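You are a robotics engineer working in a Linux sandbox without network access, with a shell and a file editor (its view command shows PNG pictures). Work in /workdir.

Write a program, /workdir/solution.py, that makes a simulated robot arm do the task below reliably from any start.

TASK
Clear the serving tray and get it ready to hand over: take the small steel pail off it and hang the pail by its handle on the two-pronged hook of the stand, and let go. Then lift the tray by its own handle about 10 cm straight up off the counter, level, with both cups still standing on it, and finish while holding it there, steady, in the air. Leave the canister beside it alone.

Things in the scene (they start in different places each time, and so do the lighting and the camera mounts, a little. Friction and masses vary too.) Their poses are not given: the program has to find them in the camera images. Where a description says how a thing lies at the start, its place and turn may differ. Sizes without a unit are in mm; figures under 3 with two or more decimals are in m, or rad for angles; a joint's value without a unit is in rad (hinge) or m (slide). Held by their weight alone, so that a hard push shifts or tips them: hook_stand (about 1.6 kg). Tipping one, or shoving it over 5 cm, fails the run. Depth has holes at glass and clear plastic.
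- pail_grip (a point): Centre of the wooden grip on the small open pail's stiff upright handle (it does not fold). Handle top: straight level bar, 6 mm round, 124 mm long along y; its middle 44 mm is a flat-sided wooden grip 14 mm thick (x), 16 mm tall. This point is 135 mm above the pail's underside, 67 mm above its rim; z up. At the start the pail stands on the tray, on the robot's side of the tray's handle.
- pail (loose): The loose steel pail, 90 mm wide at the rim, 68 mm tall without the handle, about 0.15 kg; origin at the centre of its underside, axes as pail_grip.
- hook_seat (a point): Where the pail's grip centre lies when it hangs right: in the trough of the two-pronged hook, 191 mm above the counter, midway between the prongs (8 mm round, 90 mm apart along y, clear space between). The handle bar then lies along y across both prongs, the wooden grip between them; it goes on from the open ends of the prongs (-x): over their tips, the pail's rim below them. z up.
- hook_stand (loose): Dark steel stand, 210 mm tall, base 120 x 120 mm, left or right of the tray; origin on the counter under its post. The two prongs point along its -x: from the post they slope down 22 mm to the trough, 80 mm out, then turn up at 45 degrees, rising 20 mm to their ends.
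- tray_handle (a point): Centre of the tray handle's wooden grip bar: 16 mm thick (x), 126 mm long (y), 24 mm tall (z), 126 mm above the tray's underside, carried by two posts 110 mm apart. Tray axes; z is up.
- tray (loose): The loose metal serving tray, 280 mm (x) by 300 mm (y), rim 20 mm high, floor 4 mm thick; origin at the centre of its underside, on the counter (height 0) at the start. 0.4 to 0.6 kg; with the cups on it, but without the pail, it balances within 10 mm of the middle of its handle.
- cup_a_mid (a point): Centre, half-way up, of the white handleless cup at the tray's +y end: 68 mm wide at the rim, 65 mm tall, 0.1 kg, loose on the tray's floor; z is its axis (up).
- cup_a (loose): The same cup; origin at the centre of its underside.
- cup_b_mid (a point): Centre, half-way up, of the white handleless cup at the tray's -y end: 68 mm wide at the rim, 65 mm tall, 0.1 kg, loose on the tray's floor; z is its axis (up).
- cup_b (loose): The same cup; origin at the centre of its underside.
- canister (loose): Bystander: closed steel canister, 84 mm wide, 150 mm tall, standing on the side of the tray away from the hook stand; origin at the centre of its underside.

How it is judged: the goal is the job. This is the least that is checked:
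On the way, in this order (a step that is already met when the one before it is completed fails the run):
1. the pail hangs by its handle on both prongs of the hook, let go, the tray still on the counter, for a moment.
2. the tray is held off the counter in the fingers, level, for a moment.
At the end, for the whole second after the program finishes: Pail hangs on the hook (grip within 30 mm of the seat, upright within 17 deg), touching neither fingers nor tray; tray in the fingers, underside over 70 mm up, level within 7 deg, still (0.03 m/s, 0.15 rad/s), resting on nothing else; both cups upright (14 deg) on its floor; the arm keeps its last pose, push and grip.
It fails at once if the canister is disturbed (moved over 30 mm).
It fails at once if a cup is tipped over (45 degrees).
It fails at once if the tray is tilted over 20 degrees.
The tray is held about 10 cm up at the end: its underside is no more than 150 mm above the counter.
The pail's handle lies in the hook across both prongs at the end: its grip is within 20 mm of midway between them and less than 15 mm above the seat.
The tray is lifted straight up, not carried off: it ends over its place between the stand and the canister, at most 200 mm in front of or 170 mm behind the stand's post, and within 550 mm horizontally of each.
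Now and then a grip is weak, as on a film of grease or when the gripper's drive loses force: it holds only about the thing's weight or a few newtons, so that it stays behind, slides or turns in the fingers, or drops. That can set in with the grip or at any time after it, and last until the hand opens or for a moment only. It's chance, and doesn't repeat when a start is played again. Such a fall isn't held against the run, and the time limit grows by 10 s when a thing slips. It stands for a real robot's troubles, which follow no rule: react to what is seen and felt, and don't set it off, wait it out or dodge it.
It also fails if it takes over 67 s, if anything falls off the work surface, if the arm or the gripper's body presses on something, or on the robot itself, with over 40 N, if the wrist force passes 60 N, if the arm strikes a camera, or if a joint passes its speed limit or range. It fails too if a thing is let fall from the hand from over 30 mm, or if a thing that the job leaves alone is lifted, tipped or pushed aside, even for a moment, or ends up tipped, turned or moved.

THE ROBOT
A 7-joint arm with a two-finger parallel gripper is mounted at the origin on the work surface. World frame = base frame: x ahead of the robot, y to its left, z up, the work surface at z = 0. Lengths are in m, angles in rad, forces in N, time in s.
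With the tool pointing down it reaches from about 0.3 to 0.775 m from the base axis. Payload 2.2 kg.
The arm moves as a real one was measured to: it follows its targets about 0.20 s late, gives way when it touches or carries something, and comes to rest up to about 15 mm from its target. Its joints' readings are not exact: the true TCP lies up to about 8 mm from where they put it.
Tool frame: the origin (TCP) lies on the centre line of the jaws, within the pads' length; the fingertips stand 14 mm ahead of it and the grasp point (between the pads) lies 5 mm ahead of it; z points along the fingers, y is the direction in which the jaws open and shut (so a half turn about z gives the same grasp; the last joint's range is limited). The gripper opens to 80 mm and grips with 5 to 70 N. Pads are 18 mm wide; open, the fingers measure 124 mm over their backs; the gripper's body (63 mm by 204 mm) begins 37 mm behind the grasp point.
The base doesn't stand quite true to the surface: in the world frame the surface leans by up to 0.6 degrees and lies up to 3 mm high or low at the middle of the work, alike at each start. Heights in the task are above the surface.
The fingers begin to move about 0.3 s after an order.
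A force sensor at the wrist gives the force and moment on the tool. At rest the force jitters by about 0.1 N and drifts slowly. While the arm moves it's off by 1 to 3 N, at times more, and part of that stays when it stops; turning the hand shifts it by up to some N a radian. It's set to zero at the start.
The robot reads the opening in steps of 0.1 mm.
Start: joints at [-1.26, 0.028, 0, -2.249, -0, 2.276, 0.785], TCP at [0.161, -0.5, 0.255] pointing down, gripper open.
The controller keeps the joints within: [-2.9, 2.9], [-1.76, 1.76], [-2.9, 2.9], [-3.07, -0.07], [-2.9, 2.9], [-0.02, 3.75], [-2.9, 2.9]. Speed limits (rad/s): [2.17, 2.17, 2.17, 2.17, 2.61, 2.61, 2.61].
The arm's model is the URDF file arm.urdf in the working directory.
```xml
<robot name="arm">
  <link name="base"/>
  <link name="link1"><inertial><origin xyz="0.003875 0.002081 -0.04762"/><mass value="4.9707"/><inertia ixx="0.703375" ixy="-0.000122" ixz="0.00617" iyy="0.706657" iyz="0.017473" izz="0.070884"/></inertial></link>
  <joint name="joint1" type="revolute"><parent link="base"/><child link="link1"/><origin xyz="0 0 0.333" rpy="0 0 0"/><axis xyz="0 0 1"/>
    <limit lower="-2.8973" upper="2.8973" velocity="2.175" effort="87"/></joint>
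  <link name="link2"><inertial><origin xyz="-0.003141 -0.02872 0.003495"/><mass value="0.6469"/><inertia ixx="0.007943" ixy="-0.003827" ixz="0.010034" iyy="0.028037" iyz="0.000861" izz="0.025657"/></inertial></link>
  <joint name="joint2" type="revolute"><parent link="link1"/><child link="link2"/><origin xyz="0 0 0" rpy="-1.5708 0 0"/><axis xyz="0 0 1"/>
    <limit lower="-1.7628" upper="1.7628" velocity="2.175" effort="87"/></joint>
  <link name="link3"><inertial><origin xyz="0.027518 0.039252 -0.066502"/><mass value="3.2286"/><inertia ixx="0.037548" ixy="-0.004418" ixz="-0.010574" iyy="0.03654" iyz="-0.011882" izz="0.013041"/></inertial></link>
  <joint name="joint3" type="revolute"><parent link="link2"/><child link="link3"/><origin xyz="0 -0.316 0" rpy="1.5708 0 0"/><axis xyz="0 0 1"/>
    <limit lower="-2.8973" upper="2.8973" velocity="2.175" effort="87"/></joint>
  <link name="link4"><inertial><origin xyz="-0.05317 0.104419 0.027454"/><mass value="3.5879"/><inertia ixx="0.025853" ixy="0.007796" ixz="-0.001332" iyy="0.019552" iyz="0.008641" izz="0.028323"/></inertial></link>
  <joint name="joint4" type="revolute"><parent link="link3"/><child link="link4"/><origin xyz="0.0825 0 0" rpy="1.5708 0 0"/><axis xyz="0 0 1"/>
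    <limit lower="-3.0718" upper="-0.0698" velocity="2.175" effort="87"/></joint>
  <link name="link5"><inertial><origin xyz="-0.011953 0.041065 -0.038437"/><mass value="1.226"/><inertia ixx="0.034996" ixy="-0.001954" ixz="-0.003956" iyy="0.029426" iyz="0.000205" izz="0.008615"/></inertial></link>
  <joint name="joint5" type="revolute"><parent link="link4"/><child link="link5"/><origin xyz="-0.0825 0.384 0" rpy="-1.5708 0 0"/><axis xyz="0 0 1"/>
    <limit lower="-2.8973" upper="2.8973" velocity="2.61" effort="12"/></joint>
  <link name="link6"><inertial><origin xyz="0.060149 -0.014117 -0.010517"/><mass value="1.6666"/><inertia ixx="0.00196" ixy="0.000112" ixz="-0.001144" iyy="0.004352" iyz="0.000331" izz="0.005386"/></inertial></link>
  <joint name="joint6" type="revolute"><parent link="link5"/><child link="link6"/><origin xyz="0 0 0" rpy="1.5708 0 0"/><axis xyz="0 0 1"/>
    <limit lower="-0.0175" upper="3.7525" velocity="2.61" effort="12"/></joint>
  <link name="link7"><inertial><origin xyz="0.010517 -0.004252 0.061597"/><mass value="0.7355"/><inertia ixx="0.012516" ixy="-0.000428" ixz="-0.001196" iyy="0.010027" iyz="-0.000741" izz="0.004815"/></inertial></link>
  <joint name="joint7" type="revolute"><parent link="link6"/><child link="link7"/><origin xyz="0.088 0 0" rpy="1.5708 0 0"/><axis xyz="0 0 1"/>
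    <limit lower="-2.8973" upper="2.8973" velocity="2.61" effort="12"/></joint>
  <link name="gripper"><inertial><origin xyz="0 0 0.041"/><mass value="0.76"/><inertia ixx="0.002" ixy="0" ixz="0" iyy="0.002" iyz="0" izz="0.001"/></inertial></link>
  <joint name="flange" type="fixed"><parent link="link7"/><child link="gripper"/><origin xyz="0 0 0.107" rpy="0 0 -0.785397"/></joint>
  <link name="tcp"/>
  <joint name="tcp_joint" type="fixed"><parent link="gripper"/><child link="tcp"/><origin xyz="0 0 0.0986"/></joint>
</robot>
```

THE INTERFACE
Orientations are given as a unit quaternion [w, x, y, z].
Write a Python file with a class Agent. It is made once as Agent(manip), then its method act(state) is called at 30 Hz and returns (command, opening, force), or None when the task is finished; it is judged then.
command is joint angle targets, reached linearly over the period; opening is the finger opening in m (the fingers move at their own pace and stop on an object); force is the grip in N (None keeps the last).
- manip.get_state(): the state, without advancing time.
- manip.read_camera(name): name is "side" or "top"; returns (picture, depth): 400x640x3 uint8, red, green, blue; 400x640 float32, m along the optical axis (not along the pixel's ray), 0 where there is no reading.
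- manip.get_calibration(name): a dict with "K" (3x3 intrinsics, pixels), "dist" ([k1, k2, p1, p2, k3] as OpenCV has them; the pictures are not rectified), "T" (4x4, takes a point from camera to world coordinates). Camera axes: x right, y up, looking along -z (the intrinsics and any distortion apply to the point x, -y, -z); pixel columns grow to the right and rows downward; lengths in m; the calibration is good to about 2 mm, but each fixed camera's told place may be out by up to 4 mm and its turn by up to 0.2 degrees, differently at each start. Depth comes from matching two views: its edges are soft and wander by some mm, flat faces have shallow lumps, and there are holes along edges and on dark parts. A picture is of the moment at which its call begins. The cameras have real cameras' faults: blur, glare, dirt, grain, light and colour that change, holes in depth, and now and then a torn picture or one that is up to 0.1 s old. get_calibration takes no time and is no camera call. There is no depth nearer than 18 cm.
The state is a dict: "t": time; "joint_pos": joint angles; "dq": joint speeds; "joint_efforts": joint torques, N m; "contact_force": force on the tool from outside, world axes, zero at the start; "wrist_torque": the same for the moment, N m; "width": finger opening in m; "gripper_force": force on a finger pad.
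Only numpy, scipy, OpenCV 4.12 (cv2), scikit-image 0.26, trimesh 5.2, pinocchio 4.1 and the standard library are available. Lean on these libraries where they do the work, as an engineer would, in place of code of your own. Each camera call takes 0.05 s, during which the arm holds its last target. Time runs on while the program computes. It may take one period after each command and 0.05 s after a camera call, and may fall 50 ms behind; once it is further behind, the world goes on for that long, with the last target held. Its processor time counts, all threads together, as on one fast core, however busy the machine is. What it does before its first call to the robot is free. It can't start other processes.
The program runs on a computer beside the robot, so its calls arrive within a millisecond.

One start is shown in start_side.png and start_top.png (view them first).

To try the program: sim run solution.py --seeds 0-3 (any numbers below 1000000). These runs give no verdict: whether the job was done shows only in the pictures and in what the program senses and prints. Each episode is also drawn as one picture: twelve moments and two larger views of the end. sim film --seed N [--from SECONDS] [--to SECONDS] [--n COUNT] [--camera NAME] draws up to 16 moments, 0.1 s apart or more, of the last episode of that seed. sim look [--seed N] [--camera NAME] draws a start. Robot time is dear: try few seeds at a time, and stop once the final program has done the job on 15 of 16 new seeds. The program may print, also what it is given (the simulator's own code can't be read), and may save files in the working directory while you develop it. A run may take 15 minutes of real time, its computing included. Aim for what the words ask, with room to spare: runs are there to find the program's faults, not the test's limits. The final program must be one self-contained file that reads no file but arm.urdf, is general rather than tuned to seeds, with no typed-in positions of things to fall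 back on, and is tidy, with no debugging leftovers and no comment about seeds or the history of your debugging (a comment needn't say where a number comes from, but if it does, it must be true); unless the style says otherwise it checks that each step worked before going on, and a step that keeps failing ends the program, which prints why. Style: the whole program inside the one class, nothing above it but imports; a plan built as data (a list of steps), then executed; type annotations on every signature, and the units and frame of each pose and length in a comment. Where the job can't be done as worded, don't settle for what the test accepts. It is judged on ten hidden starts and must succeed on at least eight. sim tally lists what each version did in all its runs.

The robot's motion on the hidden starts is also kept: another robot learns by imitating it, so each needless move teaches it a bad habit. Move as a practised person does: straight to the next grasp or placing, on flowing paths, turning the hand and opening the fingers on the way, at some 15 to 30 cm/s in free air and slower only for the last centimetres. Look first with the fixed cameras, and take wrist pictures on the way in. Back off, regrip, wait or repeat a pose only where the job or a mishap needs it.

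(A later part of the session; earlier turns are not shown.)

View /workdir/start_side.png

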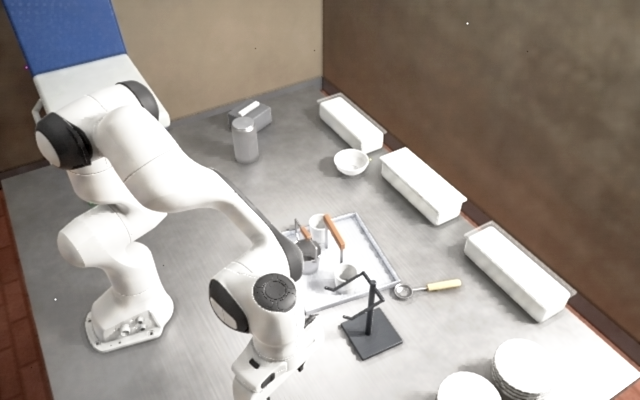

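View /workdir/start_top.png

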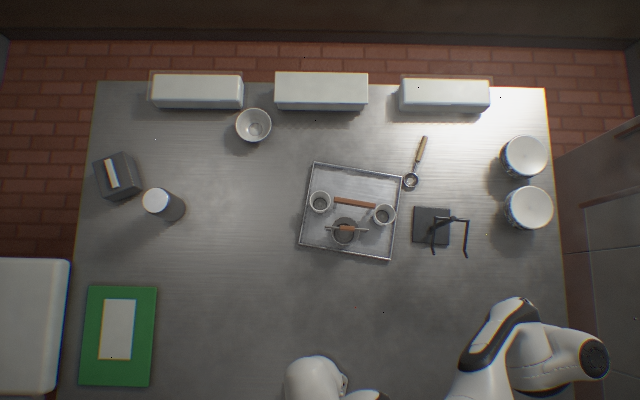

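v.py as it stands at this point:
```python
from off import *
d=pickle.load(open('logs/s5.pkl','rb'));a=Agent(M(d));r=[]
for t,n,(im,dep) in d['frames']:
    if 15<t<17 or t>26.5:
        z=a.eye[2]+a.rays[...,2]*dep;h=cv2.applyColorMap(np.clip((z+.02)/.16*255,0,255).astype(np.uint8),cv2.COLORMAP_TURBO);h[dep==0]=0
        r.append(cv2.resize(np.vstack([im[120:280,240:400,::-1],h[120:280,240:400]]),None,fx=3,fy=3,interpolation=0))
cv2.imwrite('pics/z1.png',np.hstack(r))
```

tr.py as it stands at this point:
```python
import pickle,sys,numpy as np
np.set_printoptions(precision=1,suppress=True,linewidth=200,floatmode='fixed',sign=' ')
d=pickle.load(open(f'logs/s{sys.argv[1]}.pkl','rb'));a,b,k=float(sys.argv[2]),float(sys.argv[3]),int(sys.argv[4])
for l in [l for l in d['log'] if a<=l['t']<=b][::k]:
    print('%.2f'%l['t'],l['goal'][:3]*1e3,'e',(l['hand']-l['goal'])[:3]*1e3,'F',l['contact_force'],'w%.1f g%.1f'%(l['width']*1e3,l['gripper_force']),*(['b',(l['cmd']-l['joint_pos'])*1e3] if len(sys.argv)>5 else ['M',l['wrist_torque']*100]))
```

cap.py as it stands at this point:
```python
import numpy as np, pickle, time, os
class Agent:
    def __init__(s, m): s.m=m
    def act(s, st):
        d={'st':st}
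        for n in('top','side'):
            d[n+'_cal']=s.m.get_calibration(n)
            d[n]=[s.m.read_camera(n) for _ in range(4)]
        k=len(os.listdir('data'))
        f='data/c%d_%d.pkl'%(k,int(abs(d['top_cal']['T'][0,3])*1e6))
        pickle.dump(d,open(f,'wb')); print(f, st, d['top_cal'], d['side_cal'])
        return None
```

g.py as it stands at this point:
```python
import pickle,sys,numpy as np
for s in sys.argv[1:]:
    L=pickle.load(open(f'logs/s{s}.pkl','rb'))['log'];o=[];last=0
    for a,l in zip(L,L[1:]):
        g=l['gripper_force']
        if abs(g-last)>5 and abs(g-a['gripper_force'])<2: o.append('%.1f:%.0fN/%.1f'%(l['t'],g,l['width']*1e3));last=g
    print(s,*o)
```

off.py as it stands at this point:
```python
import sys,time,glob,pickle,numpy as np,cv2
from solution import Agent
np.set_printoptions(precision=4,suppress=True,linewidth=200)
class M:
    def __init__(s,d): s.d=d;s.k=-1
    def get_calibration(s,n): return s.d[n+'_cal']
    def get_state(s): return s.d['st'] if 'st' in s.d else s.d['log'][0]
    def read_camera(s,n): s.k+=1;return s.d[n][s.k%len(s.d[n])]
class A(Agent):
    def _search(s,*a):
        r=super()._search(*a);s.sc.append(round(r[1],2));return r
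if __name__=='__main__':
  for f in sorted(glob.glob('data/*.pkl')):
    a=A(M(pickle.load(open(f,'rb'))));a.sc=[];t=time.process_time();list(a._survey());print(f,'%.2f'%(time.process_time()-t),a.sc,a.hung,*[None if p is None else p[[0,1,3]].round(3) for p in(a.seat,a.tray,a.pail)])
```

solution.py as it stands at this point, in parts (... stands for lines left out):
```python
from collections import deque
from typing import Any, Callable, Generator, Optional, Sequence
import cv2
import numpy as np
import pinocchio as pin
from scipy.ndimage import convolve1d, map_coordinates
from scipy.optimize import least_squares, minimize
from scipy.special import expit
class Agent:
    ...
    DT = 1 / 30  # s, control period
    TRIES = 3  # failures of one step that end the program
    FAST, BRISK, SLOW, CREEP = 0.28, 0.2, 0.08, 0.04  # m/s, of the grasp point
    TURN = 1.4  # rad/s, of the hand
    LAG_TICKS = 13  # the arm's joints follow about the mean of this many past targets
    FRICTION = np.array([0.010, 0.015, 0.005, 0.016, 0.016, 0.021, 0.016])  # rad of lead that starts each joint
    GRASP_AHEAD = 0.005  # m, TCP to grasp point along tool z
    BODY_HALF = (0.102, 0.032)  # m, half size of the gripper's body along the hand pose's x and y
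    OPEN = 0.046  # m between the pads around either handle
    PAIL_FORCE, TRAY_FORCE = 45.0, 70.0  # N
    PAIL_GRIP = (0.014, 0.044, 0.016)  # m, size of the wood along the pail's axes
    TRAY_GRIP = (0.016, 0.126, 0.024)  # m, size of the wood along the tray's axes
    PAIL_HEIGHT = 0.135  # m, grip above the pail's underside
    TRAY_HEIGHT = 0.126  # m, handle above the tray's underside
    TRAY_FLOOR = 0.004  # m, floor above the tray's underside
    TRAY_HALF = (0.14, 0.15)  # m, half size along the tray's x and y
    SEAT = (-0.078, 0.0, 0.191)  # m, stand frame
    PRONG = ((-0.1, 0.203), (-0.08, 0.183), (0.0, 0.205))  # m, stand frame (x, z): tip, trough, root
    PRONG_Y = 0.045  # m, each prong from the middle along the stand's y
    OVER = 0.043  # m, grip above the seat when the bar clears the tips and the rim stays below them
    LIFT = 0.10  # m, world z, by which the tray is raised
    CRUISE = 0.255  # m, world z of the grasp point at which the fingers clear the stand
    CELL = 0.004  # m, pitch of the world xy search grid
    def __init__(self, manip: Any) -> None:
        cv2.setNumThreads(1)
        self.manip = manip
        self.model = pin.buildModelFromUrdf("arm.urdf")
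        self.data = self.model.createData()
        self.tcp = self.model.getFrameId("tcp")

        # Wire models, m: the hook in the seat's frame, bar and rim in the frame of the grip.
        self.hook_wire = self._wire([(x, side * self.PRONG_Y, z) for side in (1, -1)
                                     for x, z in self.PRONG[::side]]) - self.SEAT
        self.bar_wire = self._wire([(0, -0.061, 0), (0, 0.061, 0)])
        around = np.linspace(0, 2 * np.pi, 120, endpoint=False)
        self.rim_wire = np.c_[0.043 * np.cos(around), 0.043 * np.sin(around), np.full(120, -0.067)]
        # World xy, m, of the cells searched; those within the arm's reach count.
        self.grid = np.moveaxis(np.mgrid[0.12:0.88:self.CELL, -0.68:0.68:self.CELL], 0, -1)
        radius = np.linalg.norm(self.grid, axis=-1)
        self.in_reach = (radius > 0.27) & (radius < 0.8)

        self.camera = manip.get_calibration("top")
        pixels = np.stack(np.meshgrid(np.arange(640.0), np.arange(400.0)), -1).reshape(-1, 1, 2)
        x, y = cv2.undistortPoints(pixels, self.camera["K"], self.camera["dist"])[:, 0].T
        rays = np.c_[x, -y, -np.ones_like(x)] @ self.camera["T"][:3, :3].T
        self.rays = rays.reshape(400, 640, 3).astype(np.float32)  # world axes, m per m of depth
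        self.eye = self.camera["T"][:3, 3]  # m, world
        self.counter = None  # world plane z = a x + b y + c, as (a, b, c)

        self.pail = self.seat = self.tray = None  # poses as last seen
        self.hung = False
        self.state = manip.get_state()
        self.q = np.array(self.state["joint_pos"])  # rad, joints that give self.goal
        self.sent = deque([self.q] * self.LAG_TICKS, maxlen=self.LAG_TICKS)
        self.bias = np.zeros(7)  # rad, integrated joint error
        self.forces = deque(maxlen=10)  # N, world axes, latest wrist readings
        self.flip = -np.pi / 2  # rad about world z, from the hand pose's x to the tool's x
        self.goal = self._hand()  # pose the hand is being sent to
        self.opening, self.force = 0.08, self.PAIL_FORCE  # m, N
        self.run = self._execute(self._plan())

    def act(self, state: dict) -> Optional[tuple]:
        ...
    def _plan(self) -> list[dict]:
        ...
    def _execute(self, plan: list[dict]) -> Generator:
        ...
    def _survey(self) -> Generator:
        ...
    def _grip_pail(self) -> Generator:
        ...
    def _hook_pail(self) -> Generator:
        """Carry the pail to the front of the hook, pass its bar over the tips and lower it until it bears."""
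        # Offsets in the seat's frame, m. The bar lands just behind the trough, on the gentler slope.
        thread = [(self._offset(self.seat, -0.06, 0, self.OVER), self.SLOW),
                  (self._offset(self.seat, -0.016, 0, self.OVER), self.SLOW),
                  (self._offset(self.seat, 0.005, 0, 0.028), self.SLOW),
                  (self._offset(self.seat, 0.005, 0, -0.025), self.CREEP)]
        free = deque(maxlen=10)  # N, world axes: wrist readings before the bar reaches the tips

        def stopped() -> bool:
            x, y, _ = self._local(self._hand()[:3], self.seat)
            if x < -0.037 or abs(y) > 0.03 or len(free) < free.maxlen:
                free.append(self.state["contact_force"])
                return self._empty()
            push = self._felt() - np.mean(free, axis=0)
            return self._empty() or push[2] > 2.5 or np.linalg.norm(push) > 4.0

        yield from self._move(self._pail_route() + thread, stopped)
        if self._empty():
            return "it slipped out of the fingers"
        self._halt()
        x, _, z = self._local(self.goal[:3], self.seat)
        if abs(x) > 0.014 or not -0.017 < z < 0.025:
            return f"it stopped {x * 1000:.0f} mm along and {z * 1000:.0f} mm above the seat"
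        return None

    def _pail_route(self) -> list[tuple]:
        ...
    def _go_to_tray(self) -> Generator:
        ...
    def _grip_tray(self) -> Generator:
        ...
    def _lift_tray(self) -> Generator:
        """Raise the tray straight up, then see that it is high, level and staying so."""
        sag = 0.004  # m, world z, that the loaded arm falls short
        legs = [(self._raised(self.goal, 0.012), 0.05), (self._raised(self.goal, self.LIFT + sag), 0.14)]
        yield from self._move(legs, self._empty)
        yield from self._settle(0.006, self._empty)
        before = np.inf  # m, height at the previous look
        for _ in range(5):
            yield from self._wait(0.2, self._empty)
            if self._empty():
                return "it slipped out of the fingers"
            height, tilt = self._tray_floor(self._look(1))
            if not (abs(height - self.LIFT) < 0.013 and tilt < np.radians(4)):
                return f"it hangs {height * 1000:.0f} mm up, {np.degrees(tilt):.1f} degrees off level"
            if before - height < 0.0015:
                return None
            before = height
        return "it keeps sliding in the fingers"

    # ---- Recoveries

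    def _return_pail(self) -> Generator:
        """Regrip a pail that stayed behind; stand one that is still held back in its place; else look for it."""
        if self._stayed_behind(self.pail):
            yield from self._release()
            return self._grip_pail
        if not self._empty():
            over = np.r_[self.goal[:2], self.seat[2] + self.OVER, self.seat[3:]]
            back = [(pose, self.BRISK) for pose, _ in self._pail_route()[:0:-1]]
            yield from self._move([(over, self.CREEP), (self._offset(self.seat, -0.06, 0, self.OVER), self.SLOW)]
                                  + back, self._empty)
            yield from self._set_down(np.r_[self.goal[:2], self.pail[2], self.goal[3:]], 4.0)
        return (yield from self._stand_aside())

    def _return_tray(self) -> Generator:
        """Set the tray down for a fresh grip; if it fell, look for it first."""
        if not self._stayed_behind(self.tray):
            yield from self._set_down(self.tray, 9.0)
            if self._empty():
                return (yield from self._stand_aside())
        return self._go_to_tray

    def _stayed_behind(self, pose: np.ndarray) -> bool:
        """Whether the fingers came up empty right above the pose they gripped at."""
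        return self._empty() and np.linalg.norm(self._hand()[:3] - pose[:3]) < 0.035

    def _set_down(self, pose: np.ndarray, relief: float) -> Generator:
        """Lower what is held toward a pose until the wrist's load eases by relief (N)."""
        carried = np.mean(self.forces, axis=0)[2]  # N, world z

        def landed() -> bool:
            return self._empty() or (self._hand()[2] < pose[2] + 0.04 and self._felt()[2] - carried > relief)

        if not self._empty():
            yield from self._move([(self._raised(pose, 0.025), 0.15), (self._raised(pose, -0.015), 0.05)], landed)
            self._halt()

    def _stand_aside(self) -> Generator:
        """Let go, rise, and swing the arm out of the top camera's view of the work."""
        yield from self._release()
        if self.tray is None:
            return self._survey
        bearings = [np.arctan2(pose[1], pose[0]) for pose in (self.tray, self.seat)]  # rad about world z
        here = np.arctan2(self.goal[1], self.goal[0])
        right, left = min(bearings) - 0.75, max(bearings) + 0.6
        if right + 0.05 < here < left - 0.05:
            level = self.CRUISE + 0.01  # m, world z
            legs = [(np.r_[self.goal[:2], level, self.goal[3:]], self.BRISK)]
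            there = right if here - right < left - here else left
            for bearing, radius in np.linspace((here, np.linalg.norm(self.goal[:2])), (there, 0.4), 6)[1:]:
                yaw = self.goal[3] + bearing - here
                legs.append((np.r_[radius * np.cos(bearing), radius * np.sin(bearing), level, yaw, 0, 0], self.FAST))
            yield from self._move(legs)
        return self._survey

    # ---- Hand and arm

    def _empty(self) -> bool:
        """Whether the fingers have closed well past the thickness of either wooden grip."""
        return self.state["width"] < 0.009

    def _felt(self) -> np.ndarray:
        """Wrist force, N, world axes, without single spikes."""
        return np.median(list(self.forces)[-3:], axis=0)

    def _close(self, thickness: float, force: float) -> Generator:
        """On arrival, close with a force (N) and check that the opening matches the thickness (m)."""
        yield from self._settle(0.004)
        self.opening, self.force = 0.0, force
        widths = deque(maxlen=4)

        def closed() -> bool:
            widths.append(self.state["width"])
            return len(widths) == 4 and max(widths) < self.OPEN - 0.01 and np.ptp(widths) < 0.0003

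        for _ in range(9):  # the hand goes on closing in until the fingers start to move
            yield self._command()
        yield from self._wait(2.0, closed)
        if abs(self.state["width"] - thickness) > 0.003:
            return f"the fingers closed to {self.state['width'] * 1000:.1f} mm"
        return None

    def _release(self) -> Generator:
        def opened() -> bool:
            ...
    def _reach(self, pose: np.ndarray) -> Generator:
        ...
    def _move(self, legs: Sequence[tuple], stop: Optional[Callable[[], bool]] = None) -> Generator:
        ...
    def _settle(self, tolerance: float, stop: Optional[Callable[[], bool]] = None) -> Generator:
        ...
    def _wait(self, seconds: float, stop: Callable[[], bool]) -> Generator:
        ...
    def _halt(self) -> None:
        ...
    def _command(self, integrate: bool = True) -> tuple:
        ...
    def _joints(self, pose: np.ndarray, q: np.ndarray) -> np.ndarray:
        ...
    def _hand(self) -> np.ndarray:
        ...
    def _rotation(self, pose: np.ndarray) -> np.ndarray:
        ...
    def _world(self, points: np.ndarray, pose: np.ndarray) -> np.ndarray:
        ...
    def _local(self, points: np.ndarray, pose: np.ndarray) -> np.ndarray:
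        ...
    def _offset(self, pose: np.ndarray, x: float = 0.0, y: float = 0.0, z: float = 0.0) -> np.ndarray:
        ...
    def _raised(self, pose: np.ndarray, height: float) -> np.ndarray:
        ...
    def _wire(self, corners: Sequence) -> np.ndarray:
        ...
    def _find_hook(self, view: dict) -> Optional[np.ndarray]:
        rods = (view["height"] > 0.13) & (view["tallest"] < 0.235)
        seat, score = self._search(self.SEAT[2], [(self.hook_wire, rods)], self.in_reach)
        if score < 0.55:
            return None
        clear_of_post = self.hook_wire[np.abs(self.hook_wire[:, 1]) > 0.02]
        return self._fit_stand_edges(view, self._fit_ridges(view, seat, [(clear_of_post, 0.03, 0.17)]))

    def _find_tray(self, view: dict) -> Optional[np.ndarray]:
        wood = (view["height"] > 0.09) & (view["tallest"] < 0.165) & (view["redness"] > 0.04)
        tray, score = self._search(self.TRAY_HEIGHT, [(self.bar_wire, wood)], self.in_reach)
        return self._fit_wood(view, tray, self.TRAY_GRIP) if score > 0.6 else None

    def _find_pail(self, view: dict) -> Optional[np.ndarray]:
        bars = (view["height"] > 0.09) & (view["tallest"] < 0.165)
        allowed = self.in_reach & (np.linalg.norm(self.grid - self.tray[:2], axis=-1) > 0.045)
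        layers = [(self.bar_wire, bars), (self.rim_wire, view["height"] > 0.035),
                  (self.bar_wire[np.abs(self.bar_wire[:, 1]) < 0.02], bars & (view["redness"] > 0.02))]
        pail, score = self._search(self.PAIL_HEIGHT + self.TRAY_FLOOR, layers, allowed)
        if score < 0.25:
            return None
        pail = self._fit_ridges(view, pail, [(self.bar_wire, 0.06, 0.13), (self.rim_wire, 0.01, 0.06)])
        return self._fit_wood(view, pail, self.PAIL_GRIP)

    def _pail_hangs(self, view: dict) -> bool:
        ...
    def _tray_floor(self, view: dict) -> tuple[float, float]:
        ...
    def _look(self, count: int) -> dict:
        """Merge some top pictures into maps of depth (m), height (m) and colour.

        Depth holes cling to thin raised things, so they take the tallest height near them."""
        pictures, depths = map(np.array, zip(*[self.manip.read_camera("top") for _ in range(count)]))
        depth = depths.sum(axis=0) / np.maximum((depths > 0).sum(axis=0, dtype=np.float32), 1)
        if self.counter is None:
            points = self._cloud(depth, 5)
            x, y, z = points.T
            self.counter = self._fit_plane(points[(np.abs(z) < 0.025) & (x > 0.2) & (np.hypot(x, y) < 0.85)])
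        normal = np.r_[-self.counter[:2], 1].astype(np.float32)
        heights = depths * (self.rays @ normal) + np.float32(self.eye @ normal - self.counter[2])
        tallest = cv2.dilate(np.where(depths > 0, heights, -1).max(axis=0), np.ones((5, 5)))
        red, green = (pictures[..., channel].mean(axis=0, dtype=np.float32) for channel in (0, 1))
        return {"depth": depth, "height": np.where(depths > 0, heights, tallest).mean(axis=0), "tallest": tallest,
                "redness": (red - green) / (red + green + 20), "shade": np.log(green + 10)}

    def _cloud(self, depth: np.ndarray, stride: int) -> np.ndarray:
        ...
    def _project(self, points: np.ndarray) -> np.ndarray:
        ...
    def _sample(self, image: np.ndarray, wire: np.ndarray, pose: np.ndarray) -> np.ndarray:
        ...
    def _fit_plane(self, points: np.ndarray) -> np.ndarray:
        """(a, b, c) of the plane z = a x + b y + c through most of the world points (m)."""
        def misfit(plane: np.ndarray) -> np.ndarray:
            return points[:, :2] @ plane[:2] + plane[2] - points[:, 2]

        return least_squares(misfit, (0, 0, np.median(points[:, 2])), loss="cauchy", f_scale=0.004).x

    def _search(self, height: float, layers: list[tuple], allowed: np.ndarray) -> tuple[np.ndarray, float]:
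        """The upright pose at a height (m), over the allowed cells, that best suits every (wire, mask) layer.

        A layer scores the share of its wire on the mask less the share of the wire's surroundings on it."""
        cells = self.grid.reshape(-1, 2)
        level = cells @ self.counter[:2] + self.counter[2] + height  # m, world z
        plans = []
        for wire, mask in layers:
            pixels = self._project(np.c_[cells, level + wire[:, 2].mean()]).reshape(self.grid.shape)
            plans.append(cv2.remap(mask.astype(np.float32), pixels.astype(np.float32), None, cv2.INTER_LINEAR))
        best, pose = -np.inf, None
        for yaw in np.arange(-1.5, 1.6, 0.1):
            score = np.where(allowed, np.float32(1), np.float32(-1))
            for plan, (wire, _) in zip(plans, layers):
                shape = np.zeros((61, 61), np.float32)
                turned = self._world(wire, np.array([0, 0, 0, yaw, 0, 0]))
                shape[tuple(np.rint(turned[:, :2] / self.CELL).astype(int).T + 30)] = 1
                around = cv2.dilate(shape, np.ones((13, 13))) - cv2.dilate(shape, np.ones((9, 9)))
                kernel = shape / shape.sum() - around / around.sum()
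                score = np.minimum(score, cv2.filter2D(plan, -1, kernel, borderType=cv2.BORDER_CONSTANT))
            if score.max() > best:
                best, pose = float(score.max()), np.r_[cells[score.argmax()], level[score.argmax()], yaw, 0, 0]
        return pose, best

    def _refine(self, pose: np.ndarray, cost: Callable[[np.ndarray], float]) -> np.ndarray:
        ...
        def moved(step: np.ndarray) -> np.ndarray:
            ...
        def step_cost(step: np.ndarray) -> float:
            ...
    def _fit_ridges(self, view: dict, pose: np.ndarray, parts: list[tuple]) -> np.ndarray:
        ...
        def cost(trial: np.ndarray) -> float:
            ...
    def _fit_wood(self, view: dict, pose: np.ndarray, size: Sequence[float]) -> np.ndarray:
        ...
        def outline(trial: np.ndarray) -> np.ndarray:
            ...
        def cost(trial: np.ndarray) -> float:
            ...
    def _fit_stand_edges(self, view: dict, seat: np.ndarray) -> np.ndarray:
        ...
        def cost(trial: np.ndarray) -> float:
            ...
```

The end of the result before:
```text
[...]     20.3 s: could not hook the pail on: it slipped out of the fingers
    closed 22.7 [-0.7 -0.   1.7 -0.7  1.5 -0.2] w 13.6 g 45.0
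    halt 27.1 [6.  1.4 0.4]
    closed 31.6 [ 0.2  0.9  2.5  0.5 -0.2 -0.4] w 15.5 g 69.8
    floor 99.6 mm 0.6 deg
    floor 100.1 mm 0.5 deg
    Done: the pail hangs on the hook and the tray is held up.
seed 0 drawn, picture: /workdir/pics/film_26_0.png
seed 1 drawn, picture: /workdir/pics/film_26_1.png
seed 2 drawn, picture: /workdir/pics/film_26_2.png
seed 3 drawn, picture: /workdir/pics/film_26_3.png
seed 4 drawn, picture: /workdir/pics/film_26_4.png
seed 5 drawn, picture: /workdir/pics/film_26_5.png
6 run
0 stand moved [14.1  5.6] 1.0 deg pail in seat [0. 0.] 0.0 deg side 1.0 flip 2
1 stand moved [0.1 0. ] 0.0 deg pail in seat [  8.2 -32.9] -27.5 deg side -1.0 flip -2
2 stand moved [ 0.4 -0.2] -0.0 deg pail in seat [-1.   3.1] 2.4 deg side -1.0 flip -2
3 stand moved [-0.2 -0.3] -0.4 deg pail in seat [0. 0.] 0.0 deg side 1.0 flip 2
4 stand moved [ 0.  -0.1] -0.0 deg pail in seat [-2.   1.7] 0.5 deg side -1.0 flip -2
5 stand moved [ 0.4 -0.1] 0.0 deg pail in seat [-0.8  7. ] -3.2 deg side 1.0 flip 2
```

```bash
cd /workdir; mkdir -p inj; cp logs/s[0-5].pkl inj/; cat > v.py <<'E'
from off import *
r=[]
for s in (0,1,3):
    d=pickle.load(open(f'inj/s{s}.pkl','rb'));d['top']=[f[2] for f in d['frames'][4:8]];a=A(M(d));a.sc=[];list(a._survey());v=a._look(4)
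    print(s,a.sc,None if a.pail is None else (a._local(a.pail[:3],a.seat),a.pail[3]-a.seat[3]))
    c=a.seat if a.pail is None else a.pail
    o=(a._project(c[None,:3])[0]-45).astype(int);sl=np.s_[o[1]:o[1]+90,o[0]:o[0]+90]
    h=cv2.applyColorMap(np.clip(v['height']/.22*255,0,255).astype(np.uint8),cv2.COLORMAP_TURBO)
    r.append(cv2.resize(np.vstack([d['top'][0][0][sl][...,::-1],h[sl]]),None,fx=5,fy=5,interpolation=2))
cv2.imwrite('pics/z1.png',np.hstack(r))
E
python v.py; python tr.py 5 19.4 21 2; sim film --seed 0 --from 6.9 --to 19 --n 12
```

View /workdir/pics/z1.png

View /workdir/pics/film_26_0.png

```text
0 [0.96, 1.0, 0.25] (array([ 0.1625, -0.2751, -0.0501]), np.float64(-0.2550472131536737))
1 [0.98, 1.0, 0.22] None
3 [0.98, 1.0, 0.29] (array([ 0.0083, -0.0213, -0.0518]), np.float64(-1.6426480365290745))
19.40 [ 436.8    1.6  129.7] e [ 0.0 -0.3  1.8] F [ 0.1 -4.3  0.0] w23.7 g0.0 M [-27.9   2.2  16.6]
19.47 [ 436.8    1.6  129.7] e [ 0.1 -0.3  1.9] F [ 0.6 -4.2  0.1] w17.0 g0.1 M [-30.1  -7.8  17.1]
19.53 [ 436.8    1.6  129.7] e [ 0.1 -0.3  1.9] F [-0.7 -4.2  2.0] w13.6 g45.0 M [-28.8  18.0  18.4]
19.60 [ 436.8    1.6  129.7] e [ 0.1 -0.2  1.8] F [ 0.0 -4.3  0.9] w13.6 g45.0 M [-29.9   5.0  16.0]
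19.67 [ 436.8    1.6  130.2] e [ 0.1 -0.2  1.3] F [ 0.0 -4.2  1.0] w13.6 g45.0 M [-31.7   6.7  16.0]
19.73 [ 436.8    1.6  131.6] e [ 0.1 -0.2 -0.1] F [ 0.5 -4.3 -0.1] w13.9 g15.1 M [-30.4  -9.5  19.6]
19.80 [ 436.8    1.6  134.4] e [ 0.1 -0.2 -2.8] F [ 0.6 -4.3  0.0] w13.9 g12.9 M [-33.3  -4.3  17.0]
19.87 [ 436.8    1.6  138.9] e [ 0.1  0.0 -7.3] F [ 0.4 -4.4 -0.4] w13.9 g12.8 M [-32.6  -5.0  17.1]
19.93 [ 436.8    1.6  145.6] e [  0.4   0.3 -13.5] F [ 0.5 -4.6 -1.4] w13.9 g12.8 M [-29.7   0.2  19.0]
20.00 [ 436.8    1.6  154.5] e [  1.0   0.7 -21.0] F [ 0.1 -4.5 -1.5] w13.9 g12.8 M [-28.6   5.7  17.7]
20.07 [ 436.8    1.6  165.3] e [  2.0   1.1 -28.5] F [-0.7 -4.5 -2.1] w13.9 g12.8 M [-26.0   7.9  16.0]
20.13 [ 436.8    1.6  177.7] e [  3.2   1.2 -34.8] F [ 0.0 -4.6 -2.3] w13.9 g12.8 M [-27.2   4.3  15.8]
20.20 [ 436.8    1.8  190.7] e [  4.6   1.0 -38.7] F [ 0.0 -4.4 -2.1] w13.8 g12.8 M [-27.0   3.6  18.2]
20.27 [ 436.7    2.3  197.0] e [  5.9   0.2 -33.5] F [ 0.5 -4.5 -0.7] w5.9 g0.0 M [-28.0   3.3  17.9]
20.33 [ 436.7    2.3  197.0] e [  6.7  -0.1 -20.2] F [ 1.2 -4.9 -0.7] w1.5 g0.0 M [-29.7   0.4  18.1]
20.40 [ 436.7    2.3  197.0] e [ 6.0 -0.1 -8.2] F [ 1.0 -4.1  1.7] w0.5 g0.0 M [-27.3  -0.0  17.0]
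20.47 [ 436.7    2.3  197.0] e [ 4.3 -0.2 -1.6] F [ 0.2 -3.9  1.9] w0.5 g0.0 M [-27.9   1.5  16.0]
20.53 [ 436.7    2.3  197.0] e [ 2.2 -0.2 -0.1] F [-0.0 -4.4  1.1] w0.5 g0.0 M [-28.4   6.3  16.5]
20.60 [ 436.7    2.3  197.0] e [ 0.3 -0.2 -1.7] F [ 0.1 -4.0 -0.2] w1.6 g0.0 M [-28.4   6.9  17.8]
20.67 [ 436.7    2.3  197.0] e [-0.9 -0.3 -2.8] F [-0.2 -4.6 -0.8] w6.6 g0.0 M [-29.1   9.2  17.9]
20.73 [ 436.7    2.3  197.0] e [-1.0 -0.3 -2.9] F [ 0.0 -4.5 -0.3] w12.9 g0.0 M [-27.7   4.3  16.5]
20.80 [ 436.7    2.3  197.0] e [-0.6 -0.3 -2.4] F [-0.2 -4.4 -0.4] w19.5 g0.0 M [-28.3   4.0  16.7]
20.87 [ 436.7    2.3  197.0] e [ 0.1 -0.2 -1.6] F [ 0.5 -4.3  0.2] w26.1 g0.0 M [-27.7   1.4  16.5]
20.93 [ 436.7    2.3  196.4] e [ 0.6 -0.2 -0.5] F [ 0.4 -4.3  0.2] w32.8 g0.0 M [-28.0   1.2  14.8]
21.00 [ 436.7    2.3  194.2] e [ 0.6 -0.1  1.8] F [ 0.3 -4.4 -0.1] w39.4 g0.0 M [-27.2   2.5  20.3]
picture: /workdir/pics/part_1_0.png
```

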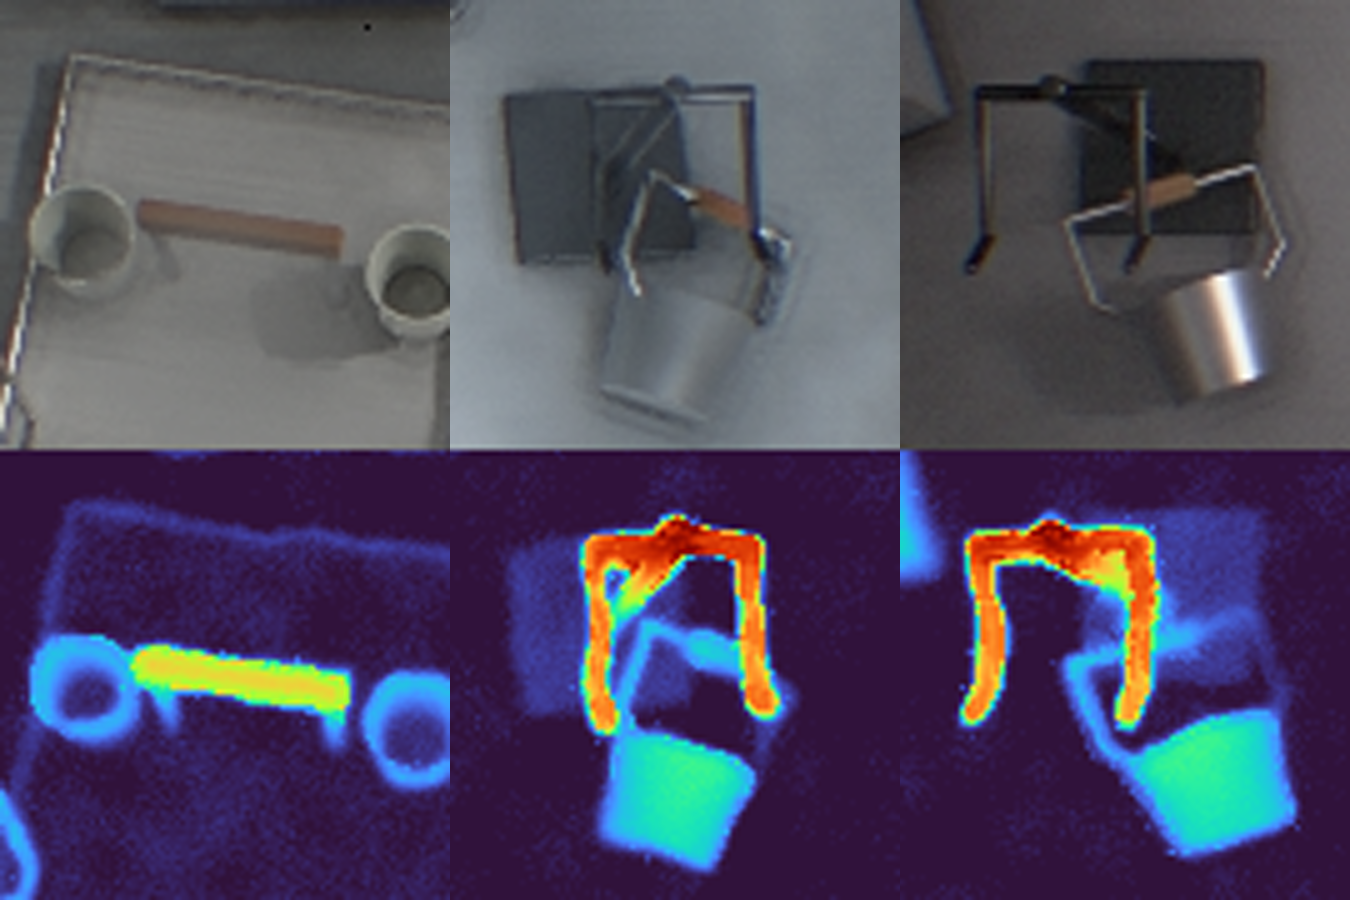

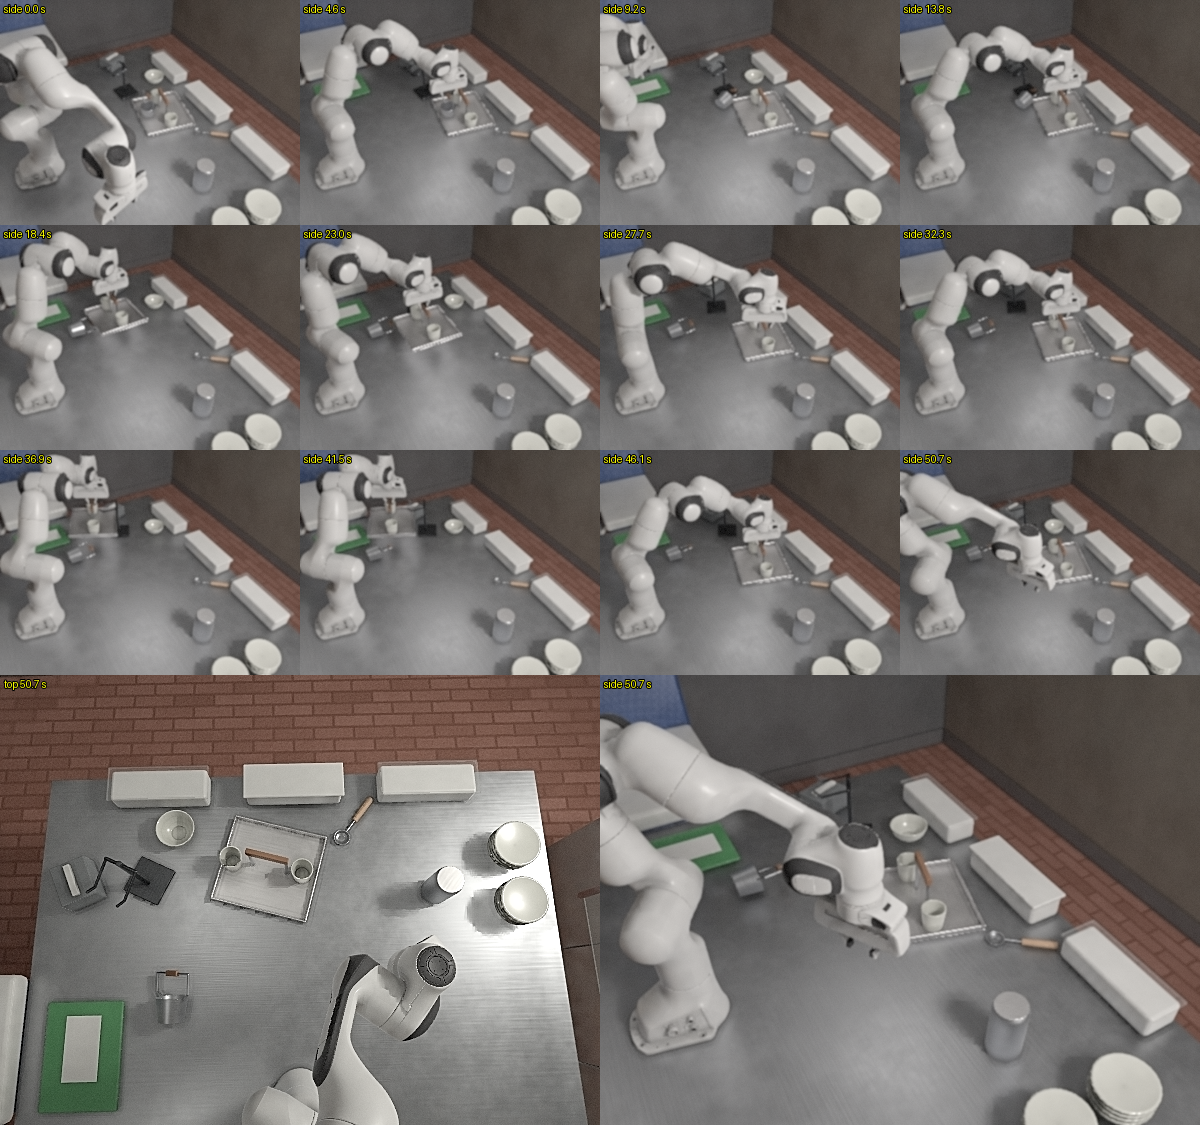

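```bash
cd /workdir; cat > cap.py <<'E'
import pickle
class Agent:
    def __init__(s, m): s.m=m
    def act(s, st):
        d={'st':st,'top_cal':s.m.get_calibration('top'),'top':[s.m.read_camera('top') for _ in range(4)]}
        f='data/c%d.pkl'%int(abs(d['top_cal']['T'][0,3])*1e6)
        pickle.dump(d,open(f,'wb')); print('LOG',f)
E
sim run cap.py --seeds 20-43 > out.txt; awk '/^seed/{s=$2;sub(":","",s)} /LOG/{system("mv "$2" data/s"s".pkl")}' out.txt
python - <<'E'
import pickle
for s in range(6,12):
    d=pickle.load(open(f'logs/s{s}.pkl','rb'));pickle.dump(dict(st=d['log'][0],top_cal=d['top_cal'],top=[f[2] for f in d['frames'][:4]]),open(f'data/s{s}.pkl','wb'))
for s in (0,1,3):
    d=pickle.load(open(f'inj/s{s}.pkl','rb'));pickle.dump(dict(st=d['log'][0],top_cal=d['top_cal'],top=[f[2] for f in d['frames'][4:8]]),open(f'data/x_lying{s}.pkl','wb'))
s=open('solution.py').read()
a=s.index('        bars = (view["height"] > 0.09)');b=s.index("        pail = self._fit_ridges")
s=s[:a]+'''        """A standing pail: a bar other than the tray's handle, with a round rim below it."""
        handle = np.rint(self._project(self._world(self.bar_wire[[0, -1]], self.tray))).astype(np.int32)
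        elsewhere = cv2.polylines(np.ones(view["height"].shape, np.uint8), [handle], False, 0, 13) > 0
        low = elsewhere & (view["tallest"] < 0.165)
        arcs = self.rim_wire[np.abs(self.rim_wire[:, 0]) > 0.015]
        layers = [(self.bar_wire, low & (view["height"] > 0.09)), (arcs, low & (view["height"] > 0.03))]
        pail, score = self._search(self.PAIL_HEIGHT + self.TRAY_FLOOR, layers)
        if score < 0.45:
            return None
'''+s[b:]
s=s.replace("], self.in_reach)","])").replace("layers: list[tuple], allowed: np.ndarray)","layers: list[tuple])").replace("np.where(allowed,","np.where(self.in_reach,").replace("at a height (m), over the allowed cells, that","within reach, at a height (m), that")
s=s.replace('view["redness"] > 0.04','view["redness"] > 0.025')
s=s.replace('''        return {"depth": depth, "height": np.where(depths > 0, heights, tallest).mean(axis=0), "tallest": tallest,
                "redness": (red - green) / (red + green + 20), "shade": np.log(green + 10)}''','''        redness = (red - green) / (red + green + 20)
        redness -= np.median(redness[np.abs(tallest) < 0.015])  # the grey counter shows the light's own tint
        return {"depth": depth, "height": np.where(depths > 0, heights, tallest).mean(axis=0), "tallest": tallest,
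                "redness": redness, "shade": np.log(green + 10)}''')
# react to a felt loss of grip force
s=s.replace('''    def _felt(self)''','''    def _grip_failing(self) -> bool:
        """Whether the fingers are empty or press far less than they are told to."""
        return self._empty() or self.state["gripper_force"] < 0.7 * self.force

    def _felt(self)''')
s=s.replace('''        def stopped() -> bool:
            x, y, _''','''        def weak_at_start() -> bool:
            return self._grip_failing() and np.linalg.norm(self.goal[:2] - self.pail[:2]) < 0.015

        def stopped() -> bool:
            x, y, _''')
s=s.replace('''                return self._empty()
            push''','''                return self._empty() or weak_at_start()
            push''')
s=s.replace('''            return "it slipped out of the fingers"
        self._halt()''','''            return "it slipped out of the fingers"
        if weak_at_start():
            return "the grip lost its force"
        self._halt()''')
s=s.replace('''        yield from self._move(legs, self._empty)
        yield from self._settle(0.006, self._empty)''','''        yield from self._move(legs, self._grip_failing)
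        yield from self._settle(0.006, self._grip_failing)''')
s=s.replace('''            yield from self._wait(0.2, self._empty)
            if self._empty():
                return "it slipped out of the fingers"''','''            yield from self._wait(0.2, self._grip_failing)
            if self._grip_failing():
                return "it slipped out of the fingers" if self._empty() else "the grip lost its force"''')
a=s.index('    def _return_pail');b=s.index("    def _stand_aside")
s=s[:a]+'''    def _return_pail(self) -> Generator:
        """Stand the pail back in its place for a fresh grip; after a fall or a knock, look first."""
        if np.linalg.norm(self.goal[:2] - self.pail[:2]) < 0.015:
            if (yield from self._set_down(self.pail)):
                yield from self._release()
                return self._grip_pail
        elif not self._empty():
            out = [(np.r_[self.goal[:2], self.seat[2] + self.OVER, self.seat[3:]], self.CREEP),
                   (self._offset(self.seat, -0.06, 0, self.OVER), self.SLOW)]
            yield from self._move(out + [(pose, self.BRISK) for pose, _ in self._pail_route()[:0:-1]], self._empty)
            yield from self._set_down(np.r_[self.goal[:2], self.pail[2], self.goal[3:]])
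        return (yield from self._stand_aside())

    def _return_tray(self) -> Generator:
        """Set the tray down for a fresh grip; after a fall, look first."""
        if (yield from self._set_down(self.tray)):
            return self._go_to_tray
        return (yield from self._stand_aside())

    def _set_down(self, pose: np.ndarray) -> Generator:
        """Lower what is held to the pose it had, until it bears. Returns whether it is now there:
        set down, or lost so low that it stayed behind."""
        def height() -> float:
            return self._hand()[2] - pose[2]

        def landed() -> bool:
            return self._empty() or (height() < 0.04 and self._felt()[2] - self.unloaded > 3.0)

        if not self._empty():
            self._halt()
            near = self._raised(pose, min(height(), 0.02))
            yield from self._move([(near, 0.15), (self._raised(pose, -0.008), 0.05)], landed)
            yield from self._settle(0.003, landed)
            self._halt()
        return height() < 0.035

'''+s[b:]
s=s.replace('''        self.opening, self.force = 0.0, force
''','''        self.opening, self.force, self.unloaded = 0.0, force, self._felt()[2]
''')
s=s.replace('''        self.flip = -np.pi / 2 ''','''        self.unloaded = 0.0  # N, world z, wrist reading just before the latest grip
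        self.flip = -np.pi / 2 ''')
open('solution.py','w').write(s)
s=open('off.py').read()
s=s.replace("if __name__","""    def _refine(s,p,c):
        r=super()._refine(p,c);s.sc.append('%.0f/%.0f/%.2f'%(np.linalg.norm((r-p)[:2])*1e3,np.degrees(abs(r-p)[3]),c(r)));return r
if __name__""").replace("a.sc,a.hung","*a.sc,a.hung").replace("round(3)","round(2)")
open('off.py','w').write(s)
E
python off.py
```

```text
data/s0.pkl 0.90 0.96 2/2/0.05 2/0/-0.36 1.0 4/1/-0.92 0.74 1/1/0.55 3/0/-0.95 False [0.49 0.35 0.07] [ 0.68  0.08 -0.18] [ 0.6   0.1  -0.08]
data/s1.pkl 0.86 0.97 3/0/0.08 2/1/-0.41 1.0 2/1/-0.97 0.5 9/11/0.62 1/0/-0.98 False [ 0.55 -0.29  0.01] [0.57 0.05 0.12] [0.49 0.04 0.09]
data/s10.pkl 0.82 0.99 2/3/0.07 1/0/-0.40 1.0 3/0/-0.96 0.66 1/3/0.54 2/1/-0.99 False [0.45 0.28 0.15] [0.64 0.04 0.01] [0.55 0.04 0.13]
data/s11.pkl 0.84 0.97 2/2/0.07 2/1/-0.38 1.0 2/2/-0.96 0.6 3/4/0.54 1/1/-0.98 False [ 0.56  0.28 -0.28] [ 0.5  -0.01 -0.17] [ 0.41  0.02 -0.31]
data/s2.pkl 0.85 0.98 2/2/0.06 1/1/-0.50 1.0 2/0/-0.96 0.55 1/8/0.59 1/1/-0.97 False [ 0.49 -0.27 -0.04] [ 0.56 -0.   -0.1 ] [ 0.48  0.01 -0.25]
data/s20.pkl 0.87 0.95 6/5/0.06 2/2/-0.56 1.0 3/1/-0.96 0.61 3/8/0.53 2/1/-0.99 False [ 0.47 -0.33 -0.38] [ 0.59  0.04 -0.02] [0.5  0.03 0.16]
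data/s21.pkl 0.89 0.98 2/0/0.04 1/2/-0.54 1.0 3/3/-0.96 0.71 2/1/0.46 1/2/-0.97 False [ 0.39 -0.42 -0.17] [ 0.51  0.05 -0.25] [ 0.43  0.08 -0.43]
data/s22.pkl 0.88 0.99 7/4/0.05 2/2/-0.49 1.0 2/3/-0.90 0.6 1/6/0.55 1/0/-0.97 False [ 0.43 -0.46  0.04] [ 0.6  -0.15  0.05] [ 0.51 -0.14  0.18]
data/s23.pkl 0.86 0.96 3/3/0.07 3/2/-0.48 1.0 6/0/-0.96 0.61 1/5/0.62 2/1/-0.98 False [0.48 0.28 0.03] [ 0.64  0.   -0.2 ] [ 0.56  0.03 -0.32]
data/s24.pkl 0.92 0.97 3/1/0.04 2/2/-0.64 1.0 1/3/-0.96 0.7 1/5/0.58 1/0/-0.97 False [ 0.47 -0.4  -0.16] [0.58 0.05 0.05] [ 0.49  0.05 -0.11]
data/s25.pkl 0.88 0.99 2/1/0.06 2/2/-0.43 1.0 4/3/-0.96 0.57 2/9/0.58 1/0/-0.94 False [ 0.42 -0.42 -0.3 ] [ 0.56 -0.15 -0.35] [ 0.47 -0.13 -0.25]
data/s26.pkl 0.87 0.98 3/2/0.05 1/0/-0.40 1.0 1/2/-0.97 0.68 1/6/0.53 0/2/-0.99 False [0.41 0.43 0.36] [ 0.57 -0.03  0.13] [ 0.48 -0.04 -0.04]
data/s27.pkl 0.87 0.99 3/3/0.07 1/0/-0.47 1.0 1/5/-0.96 0.54 2/10/0.59 2/2/-0.98 False [ 0.55  0.3  -0.27] [ 0.56  0.01 -0.1 ] [ 0.48  0.03 -0.19]
data/s28.pkl 0.87 1.0 2/1/0.06 1/2/-0.51 1.0 2/2/-0.94 0.59 8/8/0.61 2/1/-0.97 False [ 0.4  -0.25 -0.16] [ 0.6   0.15 -0.07] [0.51 0.15 0.11]
data/s29.pkl 0.87 1.0 2/0/0.04 1/1/-0.43 1.0 2/4/-0.94 0.7 1/5/0.53 1/3/-0.95 False [ 0.44 -0.48  0.02] [ 0.52 -0.11 -0.26] [ 0.43 -0.1  -0.35]
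data/s3.pkl 0.91 0.99 1/1/0.06 2/0/-0.43 1.0 4/2/-0.94 0.8 1/2/0.42 1/0/-0.95 False [0.47 0.43 0.02] [ 0.53 -0.05  0.03] [ 0.43 -0.05 -0.12]
data/s30.pkl 0.84 0.99 2/2/0.06 1/1/-0.49 1.0 3/4/-0.98 0.6 1/6/0.57 1/1/-0.99 False [ 0.41 -0.28  0.23] [0.58 0.03 0.07] [ 0.5   0.04 -0.08]
data/s31.pkl 0.91 0.96 1/1/0.06 0/1/-0.47 1.0 3/0/-0.96 0.61 1/8/0.51 1/2/-0.96 False [0.42 0.36 0.41] [0.57 0.11 0.2 ] [0.48 0.09 0.2 ]
data/s32.pkl 0.90 1.0 2/1/0.05 0/0/-0.36 1.0 4/1/-0.95 0.63 2/8/0.44 1/4/-0.98 False [ 0.41  0.47 -0.02] [ 0.53 -0.03 -0.12] [ 0.45 -0.01 -0.12]
data/s33.pkl 0.91 0.99 4/6/0.05 1/0/-0.57 1.0 2/4/-0.95 0.55 1/9/0.62 2/2/-0.98 False [ 0.48 -0.31  0.11] [ 0.65  0.07 -0.04] [ 0.56  0.07 -0.01]
data/s34.pkl 0.84 0.98 7/3/0.07 2/0/-0.45 1.0 6/2/-0.95 0.69 2/5/0.50 0/1/-0.95 False [0.56 0.27 0.16] [0.51 0.   0.03] [0.42 0.01 0.2 ]
data/s35.pkl 0.82 0.97 1/3/0.06 2/1/-0.40 1.0 2/4/-0.96 0.65 2/4/0.52 1/2/-0.97 False [ 0.49  0.31 -0.24] [ 0.55 -0.1  -0.02] [ 0.46 -0.11  0.1 ]
data/s36.pkl 0.90 0.96 5/3/0.06 0/0/-0.47 1.0 3/3/-0.96 0.61 1/7/0.55 0/0/-0.98 False [ 0.45 -0.39  0.14] [ 0.65 -0.05 -0.14] [ 0.56 -0.04  0.01]
data/s37.pkl 0.90 0.98 2/6/0.06 3/1/-0.35 1.0 2/3/-0.95 0.6 1/9/0.56 1/2/-0.99 False [ 0.47 -0.3   0.11] [0.6  0.08 0.25] [0.52 0.06 0.08]
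data/s38.pkl 0.90 0.98 3/1/0.05 1/0/-0.45 1.0 2/1/-0.96 0.63 1/4/0.55 0/2/-0.97 False [ 0.53  0.32 -0.02] [ 0.51 -0.11 -0.18] [ 0.42 -0.11 -0.2 ]
data/s39.pkl 0.88 0.99 3/0/0.06 2/1/-0.56 1.0 3/1/-0.93 0.65 1/1/0.57 1/0/-0.96 False [ 0.43 -0.45 -0.27] [ 0.56  0.06 -0.08] [ 0.48  0.08 -0.18]
data/s4.pkl 0.84 0.96 2/2/0.07 1/0/-0.43 1.0 1/1/-0.96 0.52 0/2/0.59 2/0/-0.98 False [ 0.48 -0.4   0.13] [ 0.59 -0.07 -0.31] [ 0.51 -0.04 -0.42]
data/s40.pkl 0.83 0.97 1/2/0.06 2/1/-0.48 1.0 1/5/-0.96 0.6 2/3/0.57 1/1/-0.97 False [ 0.4   0.42 -0.08] [ 0.52 -0.03 -0.29] [ 0.44  0.01 -0.37]
data/s41.pkl 0.85 0.99 2/2/0.05 1/1/-0.39 1.0 4/1/-0.96 0.6 1/4/0.58 2/0/-0.98 False [ 0.48 -0.31 -0.15] [ 0.53 -0.06  0.09] [ 0.45 -0.07  0.12]
data/s42.pkl 0.91 0.99 2/0/0.05 1/1/-0.39 1.0 3/1/-0.97 0.65 2/7/0.52 1/1/-0.98 False [0.38 0.32 0.09] [ 0.53  0.04 -0.09] [0.44 0.05 0.  ]
data/s43.pkl 0.90 0.95 4/2/0.06 2/1/-0.56 1.0 5/1/-0.97 0.63 2/4/0.51 1/1/-0.98 False [ 0.46 -0.37 -0.35] [ 0.55 -0.02 -0.18] [ 0.46 -0.   -0.15]
data/s5.pkl 0.87 0.93 2/3/0.07 1/0/-0.36 1.0 1/0/-0.96 0.66 1/8/0.49 1/1/-0.98 False [ 0.51  0.4  -0.35] [ 0.53 -0.01 -0.1 ] [ 0.44 -0.   -0.29]
data/s6.pkl 0.88 0.99 0/2/0.05 1/0/-0.48 1.0 6/1/-0.92 0.7 1/2/0.55 1/1/-0.96 False [0.36 0.4  0.22] [ 0.67 -0.05 -0.18] [ 0.59 -0.04 -0.26]
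data/s7.pkl 0.89 0.98 5/1/0.05 3/1/-0.44 1.0 3/5/-0.95 0.57 6/8/0.56 3/3/-0.97 False [0.44 0.36 0.39] [0.52 0.14 0.02] [0.43 0.15 0.19]
data/s8.pkl 0.89 0.99 1/2/0.04 1/0/-0.44 1.0 2/4/-0.95 0.69 2/0/0.48 1/0/-0.98 False [ 0.48 -0.42 -0.13] [0.51 0.03 0.04] [ 0.43  0.02 -0.  ]
data/s9.pkl 0.89 0.99 3/4/0.05 1/1/-0.45 1.0 3/4/-0.97 0.64 1/1/0.56 2/1/-0.94 False [ 0.43 -0.39  0.08] [0.51 0.09 0.27] [0.43 0.07 0.43]
data/x_lying0.pkl 0.87 0.96 2/3/0.06 2/1/-0.33 1.0 6/1/-0.92 0.47 11/88/0.28 18/15/-0.21 False [0.49 0.35 0.07] [ 0.68  0.08 -0.17] [ 0.58 -0.43  0.64]
data/x_lying1.pkl 0.88 0.98 3/1/0.06 2/2/-0.37 1.0 3/1/-0.96 0.46 17/109/0.26 44/72/-0.49 False [ 0.55 -0.29  0.02] [0.57 0.05 0.12] [0.51 0.46 2.81]
data/x_lying3.pkl 0.84 0.98 1/1/0.06 1/0/-0.40 1.0 2/2/-0.94 0.47 10/15/0.25 65/11/-0.23 False [0.48 0.43 0.02] [ 0.53 -0.05  0.03] [ 0.57 -0.44  0.65]
```

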